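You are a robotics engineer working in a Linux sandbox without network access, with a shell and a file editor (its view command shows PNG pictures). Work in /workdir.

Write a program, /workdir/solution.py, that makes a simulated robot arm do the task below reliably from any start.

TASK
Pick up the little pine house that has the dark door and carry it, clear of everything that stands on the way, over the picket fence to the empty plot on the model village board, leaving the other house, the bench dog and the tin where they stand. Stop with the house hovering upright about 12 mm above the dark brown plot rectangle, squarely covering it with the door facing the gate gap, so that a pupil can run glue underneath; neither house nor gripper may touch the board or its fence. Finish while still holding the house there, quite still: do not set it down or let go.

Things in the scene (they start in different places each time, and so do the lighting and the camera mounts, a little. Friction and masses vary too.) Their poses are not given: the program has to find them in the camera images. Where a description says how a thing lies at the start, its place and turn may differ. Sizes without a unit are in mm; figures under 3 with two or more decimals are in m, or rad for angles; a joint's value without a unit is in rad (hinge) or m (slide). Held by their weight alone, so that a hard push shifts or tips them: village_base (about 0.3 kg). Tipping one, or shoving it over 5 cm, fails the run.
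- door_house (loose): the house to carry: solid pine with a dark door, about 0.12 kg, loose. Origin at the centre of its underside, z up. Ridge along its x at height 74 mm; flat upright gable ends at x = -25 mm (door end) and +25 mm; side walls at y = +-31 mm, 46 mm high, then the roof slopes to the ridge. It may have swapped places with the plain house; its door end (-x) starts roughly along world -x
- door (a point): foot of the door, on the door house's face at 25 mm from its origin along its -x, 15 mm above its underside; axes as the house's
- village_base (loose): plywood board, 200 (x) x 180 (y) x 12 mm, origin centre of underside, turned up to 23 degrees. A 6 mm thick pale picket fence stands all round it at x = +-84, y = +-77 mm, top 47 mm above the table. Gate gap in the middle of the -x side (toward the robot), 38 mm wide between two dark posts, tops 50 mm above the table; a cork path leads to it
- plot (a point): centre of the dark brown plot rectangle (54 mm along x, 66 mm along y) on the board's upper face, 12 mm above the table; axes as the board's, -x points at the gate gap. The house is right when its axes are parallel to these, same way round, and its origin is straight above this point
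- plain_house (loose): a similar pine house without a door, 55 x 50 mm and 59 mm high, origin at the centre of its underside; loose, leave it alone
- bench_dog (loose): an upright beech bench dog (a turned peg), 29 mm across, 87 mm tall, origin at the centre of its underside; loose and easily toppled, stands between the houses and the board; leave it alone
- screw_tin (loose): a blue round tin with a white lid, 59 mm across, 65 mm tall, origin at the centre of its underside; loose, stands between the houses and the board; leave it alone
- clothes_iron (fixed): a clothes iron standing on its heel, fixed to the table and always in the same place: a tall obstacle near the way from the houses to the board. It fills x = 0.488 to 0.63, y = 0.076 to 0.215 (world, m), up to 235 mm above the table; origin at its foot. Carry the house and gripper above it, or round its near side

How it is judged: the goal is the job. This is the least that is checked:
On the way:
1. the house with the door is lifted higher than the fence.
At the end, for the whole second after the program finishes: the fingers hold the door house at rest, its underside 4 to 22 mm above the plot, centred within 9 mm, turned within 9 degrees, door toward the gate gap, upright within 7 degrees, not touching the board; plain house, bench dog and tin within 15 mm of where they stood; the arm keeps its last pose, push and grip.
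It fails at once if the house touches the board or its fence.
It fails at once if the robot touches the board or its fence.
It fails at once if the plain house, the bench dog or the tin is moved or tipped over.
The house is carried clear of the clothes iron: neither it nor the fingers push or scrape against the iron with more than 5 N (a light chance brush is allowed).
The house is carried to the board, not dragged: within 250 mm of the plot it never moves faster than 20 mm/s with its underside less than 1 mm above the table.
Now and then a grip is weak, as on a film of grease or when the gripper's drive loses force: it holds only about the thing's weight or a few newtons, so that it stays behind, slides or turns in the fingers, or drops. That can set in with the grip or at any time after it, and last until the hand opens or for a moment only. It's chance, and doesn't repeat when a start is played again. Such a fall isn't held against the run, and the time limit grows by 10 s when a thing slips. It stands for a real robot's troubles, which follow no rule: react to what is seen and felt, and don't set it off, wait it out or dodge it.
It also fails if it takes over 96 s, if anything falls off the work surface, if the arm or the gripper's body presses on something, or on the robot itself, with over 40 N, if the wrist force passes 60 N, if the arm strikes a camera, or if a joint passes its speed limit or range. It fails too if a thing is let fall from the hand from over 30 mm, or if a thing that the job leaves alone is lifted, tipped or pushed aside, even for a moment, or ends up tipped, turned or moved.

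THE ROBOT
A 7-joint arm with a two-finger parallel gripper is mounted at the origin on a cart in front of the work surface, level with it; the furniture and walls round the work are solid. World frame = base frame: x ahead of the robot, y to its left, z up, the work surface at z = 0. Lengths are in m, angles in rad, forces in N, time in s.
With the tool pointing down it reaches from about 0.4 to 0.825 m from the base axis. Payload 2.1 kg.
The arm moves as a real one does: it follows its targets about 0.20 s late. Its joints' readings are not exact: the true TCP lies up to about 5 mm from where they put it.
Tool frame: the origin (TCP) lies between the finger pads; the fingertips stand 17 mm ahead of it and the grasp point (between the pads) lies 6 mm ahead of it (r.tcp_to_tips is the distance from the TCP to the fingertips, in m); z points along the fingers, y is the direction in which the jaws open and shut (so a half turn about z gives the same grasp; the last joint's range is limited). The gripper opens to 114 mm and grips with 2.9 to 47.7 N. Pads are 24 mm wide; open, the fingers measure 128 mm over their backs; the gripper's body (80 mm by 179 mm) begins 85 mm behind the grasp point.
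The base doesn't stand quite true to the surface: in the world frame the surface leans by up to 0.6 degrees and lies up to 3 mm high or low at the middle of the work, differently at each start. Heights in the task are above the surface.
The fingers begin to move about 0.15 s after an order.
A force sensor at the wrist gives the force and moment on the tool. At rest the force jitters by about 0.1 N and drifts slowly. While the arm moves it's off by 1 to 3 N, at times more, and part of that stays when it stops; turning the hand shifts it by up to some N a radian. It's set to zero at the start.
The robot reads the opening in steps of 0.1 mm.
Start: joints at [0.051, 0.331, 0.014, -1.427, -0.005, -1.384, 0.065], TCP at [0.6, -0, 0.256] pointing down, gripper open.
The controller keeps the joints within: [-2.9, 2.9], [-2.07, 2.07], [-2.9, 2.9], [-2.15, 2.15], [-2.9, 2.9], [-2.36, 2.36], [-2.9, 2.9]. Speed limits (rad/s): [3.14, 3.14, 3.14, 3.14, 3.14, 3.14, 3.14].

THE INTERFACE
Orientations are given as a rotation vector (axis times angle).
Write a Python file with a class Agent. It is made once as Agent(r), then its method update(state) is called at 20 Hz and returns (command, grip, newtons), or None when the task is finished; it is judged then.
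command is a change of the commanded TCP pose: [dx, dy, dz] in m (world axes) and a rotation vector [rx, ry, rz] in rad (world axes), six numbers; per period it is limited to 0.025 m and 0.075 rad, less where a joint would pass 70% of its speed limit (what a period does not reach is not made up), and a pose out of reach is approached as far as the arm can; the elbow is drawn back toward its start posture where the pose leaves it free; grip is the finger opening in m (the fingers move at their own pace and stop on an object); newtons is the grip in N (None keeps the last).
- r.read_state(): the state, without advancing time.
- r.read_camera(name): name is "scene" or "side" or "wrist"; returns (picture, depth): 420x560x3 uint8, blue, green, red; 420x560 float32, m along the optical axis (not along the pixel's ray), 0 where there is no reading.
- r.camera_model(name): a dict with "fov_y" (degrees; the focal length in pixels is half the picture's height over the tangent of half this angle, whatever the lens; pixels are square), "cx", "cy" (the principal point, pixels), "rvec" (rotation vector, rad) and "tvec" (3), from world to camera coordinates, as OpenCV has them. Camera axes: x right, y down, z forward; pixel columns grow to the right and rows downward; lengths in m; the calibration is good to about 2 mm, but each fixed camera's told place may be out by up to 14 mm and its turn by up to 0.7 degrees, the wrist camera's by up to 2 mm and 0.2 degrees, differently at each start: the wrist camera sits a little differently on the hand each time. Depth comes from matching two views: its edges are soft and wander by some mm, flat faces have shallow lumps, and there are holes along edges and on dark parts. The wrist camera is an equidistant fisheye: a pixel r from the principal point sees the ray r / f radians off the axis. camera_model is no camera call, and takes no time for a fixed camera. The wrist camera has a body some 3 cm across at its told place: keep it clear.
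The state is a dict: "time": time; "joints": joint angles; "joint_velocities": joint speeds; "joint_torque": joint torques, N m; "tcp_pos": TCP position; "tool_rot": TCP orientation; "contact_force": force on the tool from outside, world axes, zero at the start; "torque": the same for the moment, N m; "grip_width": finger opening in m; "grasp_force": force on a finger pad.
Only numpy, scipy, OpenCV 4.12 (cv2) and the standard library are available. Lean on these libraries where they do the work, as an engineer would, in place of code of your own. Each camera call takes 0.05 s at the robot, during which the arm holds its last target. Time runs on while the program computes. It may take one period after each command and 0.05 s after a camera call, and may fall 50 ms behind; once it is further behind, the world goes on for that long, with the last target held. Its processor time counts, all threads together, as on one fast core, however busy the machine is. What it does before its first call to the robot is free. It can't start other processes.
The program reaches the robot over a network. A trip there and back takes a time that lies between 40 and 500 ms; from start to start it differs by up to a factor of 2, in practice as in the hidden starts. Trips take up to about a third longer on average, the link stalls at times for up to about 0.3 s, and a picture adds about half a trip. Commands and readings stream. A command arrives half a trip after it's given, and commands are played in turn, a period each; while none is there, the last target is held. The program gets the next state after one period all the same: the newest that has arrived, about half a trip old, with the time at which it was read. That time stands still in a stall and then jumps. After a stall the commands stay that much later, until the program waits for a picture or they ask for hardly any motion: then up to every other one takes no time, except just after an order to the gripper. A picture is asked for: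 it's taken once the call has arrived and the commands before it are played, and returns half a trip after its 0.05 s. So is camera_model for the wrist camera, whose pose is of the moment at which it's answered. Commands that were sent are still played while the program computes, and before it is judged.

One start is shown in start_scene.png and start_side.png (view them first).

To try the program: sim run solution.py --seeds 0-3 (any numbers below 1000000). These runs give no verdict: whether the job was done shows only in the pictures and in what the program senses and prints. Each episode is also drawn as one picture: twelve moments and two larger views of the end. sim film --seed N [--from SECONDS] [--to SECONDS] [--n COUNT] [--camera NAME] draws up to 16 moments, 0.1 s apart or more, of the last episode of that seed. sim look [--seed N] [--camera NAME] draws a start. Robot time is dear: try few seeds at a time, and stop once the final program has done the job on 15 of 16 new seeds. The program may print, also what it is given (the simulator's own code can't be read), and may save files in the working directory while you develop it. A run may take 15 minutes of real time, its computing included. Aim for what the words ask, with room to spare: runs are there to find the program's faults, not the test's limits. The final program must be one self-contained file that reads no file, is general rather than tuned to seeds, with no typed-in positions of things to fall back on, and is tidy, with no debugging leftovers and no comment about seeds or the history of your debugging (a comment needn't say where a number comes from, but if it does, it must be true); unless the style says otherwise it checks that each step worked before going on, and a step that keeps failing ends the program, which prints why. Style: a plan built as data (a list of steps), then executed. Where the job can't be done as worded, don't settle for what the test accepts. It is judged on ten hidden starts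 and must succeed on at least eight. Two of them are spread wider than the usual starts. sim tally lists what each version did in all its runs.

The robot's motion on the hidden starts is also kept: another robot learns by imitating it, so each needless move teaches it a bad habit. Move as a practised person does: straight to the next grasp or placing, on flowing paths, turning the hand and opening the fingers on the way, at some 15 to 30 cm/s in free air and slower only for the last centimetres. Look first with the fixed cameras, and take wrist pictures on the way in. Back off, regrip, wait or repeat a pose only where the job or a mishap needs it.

```bash
cd /workdir; ls -la; sim --help; nproc; python3 -V
```

View /workdir/start_scene.png

View /workdir/start_side.png

```text
total 656
drwxr-xr-x  3 agent agent   4096 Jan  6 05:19 .
drwxr-xr-x 23 root  root    4096 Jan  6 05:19 ..
drwxr-xr-x  2 agent agent   4096 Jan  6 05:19 pics
-rw-r--r--  1 agent agent 323709 Jan  1  1970 start_scene.png
-rw-r--r--  1 agent agent 331438 Jan  1  1970 start_side.png
usage: sim [-h] {run,look,film,tally} ...

positional arguments:
  {run,look,film,tally}

options:
  -h, --help            show this help message and exit
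4
Python 3.13.15
```

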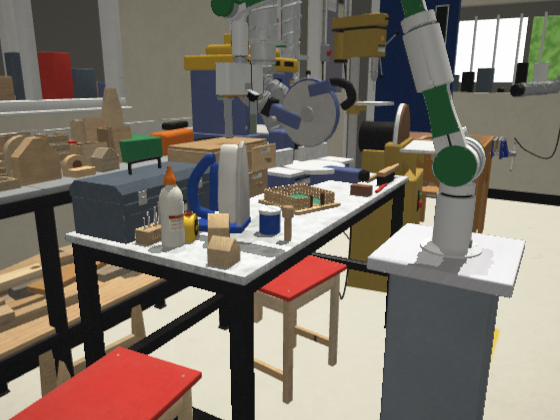

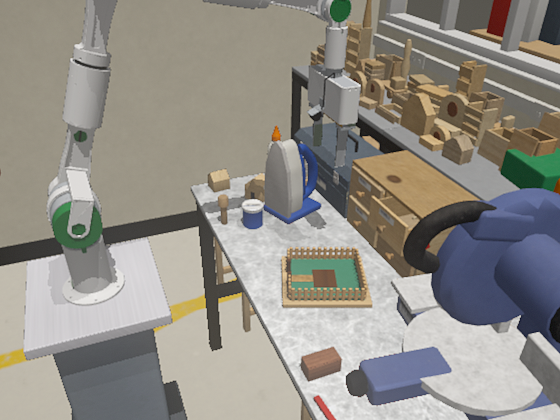

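```bash
cd /workdir; sim run --help; sim look --help; sim film --help; ls pics; python3 -c "import matplotlib; print(1)"; pip list 2>/dev/null; sim look --seed 0 --camera wrist
```

```text
usage: sim run [-h] [--seeds SEEDS] [--film] program

positional arguments:
  program

options:
  -h, --help     show this help message and exit
  --seeds SEEDS
  --film
usage: sim look [-h] [--seed SEED] [--camera CAMERA]

options:
  -h, --help       show this help message and exit
  --seed SEED
  --camera CAMERA
usage: sim film [-h] [--seed SEED] [--from START] [--to STOP] [--n N]
                [--camera CAMERA]

options:
  -h, --help       show this help message and exit
  --seed SEED
  --from START
  --to STOP
  --n N
  --camera CAMERA
picture: /workdir/pics/look_1.png
Traceback (most recent call last):
  File "<string>", line 1, in <module>
    import matplotlib; print(1)
    ^^^^^^^^^^^^^^^^^
ModuleNotFoundError: No module named 'matplotlib'
```

View /workdir/pics/look_1.png

```bash
cd /workdir; mkdir -p d; cat > probe.py <<'E'
import numpy as np, pickle, time, os
class Agent:
    def __init__(s,r):
        s.r=r
    def update(s,st):
        r=s.r; out={'st':st}
        for n in ('scene','side','wrist'):
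            out[n]=(r.read_camera(n),r.camera_model(n)); print(n,out[n][1], r.read_state()['time'])
        print(st, r.tcp_to_tips)
        k=len(os.listdir('d'))
        pickle.dump(out,open('d/p%d_%d.pkl'%(k,os.getpid()),'wb'))
        return None
E
sim run probe.py --seeds 0-5; ls d
```

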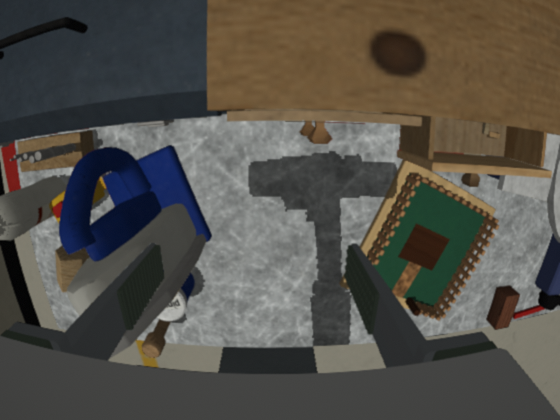

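```text
seed 0: ran (3.09 s)
  peaks (forces smoothed over 0.04 s; joint_speed as a share of its limit): {'wrist_N': 0.3, 'joint_speed': 0.0}
  printed:
    scene {'fov_y': 47.896436125471695, 'cx': 280.3665818629237, 'cy': 208.00425613952837, 'rvec': array([ 0.54935936, -2.18816875,  1.67521849]), 'tvec': array([0.38245851, 0.07664785, 1.11359416])} 0.35
    side {'fov_y': 45.366123492447336, 'cx': 277.0660444065501, 'cy': 222.9622104443602, 'rvec': array([ 2.08741315, -0.42379132,  0.19658906]), 'tvec': array([-0.40529707,  0.14730385,  1.17660027])} 0.85
    wrist {'fov_y': 65.70646984690485, 'cx': 273.6665857766002, 'cy': 209.2455375119264, 'rvec': array([-2.06798823,  2.06041361,  0.30281394]), 'tvec': array([-0.01329437,  0.53469593,  0.59308045])} 1.6417
    {'time': 0.0, 'joints': array([ 0.05227725,  0.33473367,  0.01739028, -1.43143861, -0.00468562,
           -1.38360553,  0.06679271]), 'joint_velocities': array([-0.00599918,  0.00264598, -0.00114778, -0.00397046,  0.00440696,
            0.0064823 , -0.003703  ]), 'joint_torque': array([ -0.1420553 , -19.24737002,  -0.9279891 ,  10.01345027,
            -0.5573679 ,  -0.30084852,   0.02706096]), 'tcp_pos': array([0.59870716, 0.00245413, 0.25108709]), 'tool_rot': array([-3.14100394, -0.00443475,  0.01286609]), 'contact_force': array([0., 0., 0.]), 'torque': array([-0.00301524, -0.00195037, -0.0045354 ]), 'grasp_force': 0.0, 'grip_width': 0.11350500000000001} 0.017
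seed 1: ran (3.68 s)
  peaks (forces smoothed over 0.04 s; joint_speed as a share of its limit): {'wrist_N': 0.02, 'joint_speed': 0.0}
  printed:
    scene {'fov_y': 47.896436125471695, 'cx': 280.3665818629237, 'cy': 208.00425613952837, 'rvec': array([ 0.61011884, -2.1726167 ,  1.67469882]), 'tvec': array([0.44048201, 0.07849275, 1.1083037 ])} 0.45
    side {'fov_y': 45.366123492447336, 'cx': 277.0660444065501, 'cy': 222.9622104443602, 'rvec': array([ 2.13564457, -0.41301577,  0.19235274]), 'tvec': array([-0.41986395,  0.1230267 ,  1.18764568])} 1.1083
    wrist {'fov_y': 65.70646984690485, 'cx': 273.6665857766002, 'cy': 209.2455375119264, 'rvec': array([-2.07624432,  2.06975202,  0.29736074]), 'tvec': array([-0.01074534,  0.5407036 ,  0.59203169])} 2.175
    {'time': 0.0, 'joints': array([ 5.08496732e-02,  3.30606912e-01,  1.73180313e-02, -1.42730148e+00,
           -1.14753017e-04, -1.38034204e+00,  6.53850065e-02]), 'joint_velocities': array([-0.00215685, -0.00043183,  0.00284998,  0.0022765 ,  0.00290122,
            0.00238751,  0.00085957]), 'joint_torque': array([-6.09819103e-03, -2.38078120e+01, -7.80996017e-01,  1.25531322e+01,
           -3.83816866e-01,  2.47330900e-03,  2.88301989e-02]), 'tcp_pos': array([0.60115404, 0.00317155, 0.2552337 ]), 'tool_rot': array([-3.13586658e+00, -2.91170014e-03, -4.72869029e-03]), 'contact_force': array([0., 0., 0.]), 'torque': array([ 0.00447558, -0.01023991,  0.00302958]), 'grasp_force': 0.0, 'grip_width': 0.11350500000000001} 0.017
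seed 2: ran (3.11 s)
  peaks (forces smoothed over 0.04 s; joint_speed as a share of its limit): {'wrist_N': 0.16, 'joint_speed': 0.0}
  printed:
    scene {'fov_y': 47.896436125471695, 'cx': 280.3665818629237, 'cy': 208.00425613952837, 'rvec': array([ 0.59701353, -2.18605425,  1.66820141]), 'tvec': array([0.39660434, 0.07257849, 1.11517514])} 0.3583
    side {'fov_y': 45.366123492447336, 'cx': 277.0660444065501, 'cy': 222.9622104443602, 'rvec': array([ 2.08044057, -0.39708986,  0.20621887]), 'tvec': array([-0.42379262,  0.17252316,  1.17492752])} 0.8583
    wrist {'fov_y': 65.70646984690485, 'cx': 273.6665857766002, 'cy': 209.2455375119264, 'rvec': array([-2.07251824,  2.06490955,  0.29600989]), 'tvec': array([-0.01305875,  0.53800633,  0.5919031 ])} 1.6583
    {'time': 0.0, 'joints': array([ 0.05225845,  0.33060781,  0.01742318, -1.43153577, -0.00456284,
           -1.38029608,  0.06687831]), 'joint_velocities': array([ 0.00503695,  0.00110139,  0.00149169, -0.00062239,  0.00564517,
            0.00252366, -0.00012254]), 'joint_torque': array([-1.68058414e-01, -2.40867335e+01, -9.55881406e-01,  1.00718817e+01,
           -5.73046517e-01, -2.70916174e-02,  1.18829720e-02]), 'tcp_pos': array([0.59957356, 0.00256358, 0.25350321]), 'tool_rot': array([-3.14047053e+00, -4.28355064e-03,  1.37516867e-03]), 'contact_force': array([0., 0., 0.]), 'torque': array([ 0.00112716,  0.00588046, -0.00320272]), 'grasp_force': 0.0, 'grip_width': 0.11350500000000001} 0.017
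seed 3: ran (3.37 s)
  peaks (forces smoothed over 0.04 s; joint_speed as a share of its limit): {'wrist_N': 0.03, 'joint_speed': 0.0}
  printed:
    scene {'fov_y': 47.896436125471695, 'cx': 280.3665818629237, 'cy': 208.00425613952837, 'rvec': array([ 0.61642349, -2.15706635,  1.70118766]), 'tvec': array([0.41653261, 0.10235186, 1.1168076 ])} 0.4
    side {'fov_y': 45.366123492447336, 'cx': 277.0660444065501, 'cy': 222.9622104443602, 'rvec': array([ 2.11647871, -0.36684102,  0.2533693 ]), 'tvec': array([-0.4255865 ,  0.11550166,  1.1743251 ])} 0.9667
    wrist {'fov_y': 65.70646984690485, 'cx': 273.6665857766002, 'cy': 209.2455375119264, 'rvec': array([-2.07164175,  2.06622326,  0.2960604 ]), 'tvec': array([-0.01308537,  0.54011153,  0.59179174])} 1.8917
    {'time': 0.0, 'joints': array([ 0.05124989,  0.33475092,  0.01739921, -1.42730281, -0.00454841,
           -1.38024886,  0.06655953]), 'joint_velocities': array([ 0.00044816,  0.00141247, -0.00018941, -0.00063534,  0.00132525,
           -0.00126093,  0.0004296 ]), 'joint_torque': array([-7.49952858e-03, -1.94376472e+01, -9.10345477e-01,  1.24300322e+01,
           -5.83543397e-01, -3.22959971e-02,  3.00678131e-02]), 'tcp_pos': array([0.6014802 , 0.00206594, 0.25289374]), 'tool_rot': array([-3.14038783e+00, -3.12277389e-03,  1.16644946e-03]), 'contact_force': array([0., 0., 0.]), 'torque': array([-0.00297869, -0.00414092, -0.00633218]), 'grasp_force': 0.0, 'grip_width': 0.11350500000000001} 0.017
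seed 4: ran (3.73 s)
  peaks (forces smoothed over 0.04 s; joint_speed as a share of its limit): {'wrist_N': 0.04, 'joint_speed': 0.0}
  printed:
    scene {'fov_y': 47.896436125471695, 'cx': 280.3665818629237, 'cy': 208.00425613952837, 'rvec': array([ 0.62055642, -2.19027999,  1.68167805]), 'tvec': array([0.42057389, 0.10008721, 1.13329308])} 0.4667
    side {'fov_y': 45.366123492447336, 'cx': 277.0660444065501, 'cy': 222.9622104443602, 'rvec': array([ 2.11559426, -0.39106056,  0.22464426]), 'tvec': array([-0.42693853,  0.14430643,  1.18522734])} 1.125
    wrist {'fov_y': 65.70646984690485, 'cx': 273.6665857766002, 'cy': 209.2455375119264, 'rvec': array([-2.07087365,  2.06623916,  0.30439355]), 'tvec': array([-0.01113401,  0.53739538,  0.59317719])} 2.2333
    {'time': 0.0, 'joints': array([ 4.96476760e-02,  3.34760812e-01,  1.73153754e-02, -1.42730453e+00,
           -1.16236288e-04, -1.38356771e+00,  6.50115369e-02]), 'joint_velocities': array([-0.00033563, -0.00112829, -0.0010388 ,  0.00120361, -0.00039227,
            0.00070938, -0.00028766]), 'joint_torque': array([ 4.60032305e-02, -1.91553672e+01, -7.98033964e-01,  1.25133263e+01,
           -4.02689701e-01, -2.82408135e-01,  1.10404530e-02]), 'tcp_pos': array([0.60028327, 0.00238646, 0.25274004]), 'tool_rot': array([-3.13628379e+00, -1.60533744e-03,  6.82167959e-03]), 'contact_force': array([0., 0., 0.]), 'torque': array([ 0.0117615 , -0.0084476 ,  0.01263051]), 'grasp_force': 0.0, 'grip_width': 0.11350500000000001} 0.017
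seed 5: ran (4.16 s)
  peaks (forces smoothed over 0.04 s; joint_speed as a share of its limit): {'wrist_N': 0.2, 'joint_speed': 0.0}
  printed:
    scene {'fov_y': 47.896436125471695, 'cx': 280.3665818629237, 'cy': 208.00425613952837, 'rvec': array([ 0.59487671, -2.14038499,  1.69063679]), 'tvec': array([0.44460602, 0.10757731, 1.11728884])} 0.55
    side {'fov_y': 45.366123492447336, 'cx': 277.0660444065501, 'cy': 222.9622104443602, 'rvec': array([ 2.08814215, -0.37741693,  0.18350552]), 'tvec': array([-0.40123058,  0.15109432,  1.19141185])} 1.3333
    wrist {'fov_y': 65.70646984690485, 'cx': 273.6665857766002, 'cy': 209.2455375119264, 'rvec': array([-2.07453021,  2.06646659,  0.30123959]), 'tvec': array([-0.01005919,  0.53983831,  0.59175708])} 2.6167
    {'time': 0.0, 'joints': array([ 5.26314204e-02,  3.34790183e-01,  1.74376190e-02, -1.42731348e+00,
           -7.24587029e-05, -1.38028286e+00,  6.65244444e-02]), 'joint_velocities': array([ 0.00793848, -0.00240484,  0.00213626,  0.0009157 ,  0.0052887 ,
           -0.00436102, -0.00094946]), 'joint_torque': array([ -0.13723382, -19.32983386,  -0.97083048,  12.45414175,
            -0.42177586,  -0.02724097,   0.03252509]), 'tcp_pos': array([0.60133599, 0.00433269, 0.25271069]), 'tool_rot': array([-3.13599502e+00, -4.06505531e-03,  1.76922920e-03]), 'contact_force': array([0., 0., 0.]), 'torque': array([-0.00099398,  0.00266058,  0.00426493]), 'grasp_force': 0.0, 'grip_width': 0.11350500000000001} 0.017
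6 run
p0_893.pkl
p1_899.pkl
p2_897.pkl
p3_895.pkl
p4_926.pkl
p5_929.pkl
```

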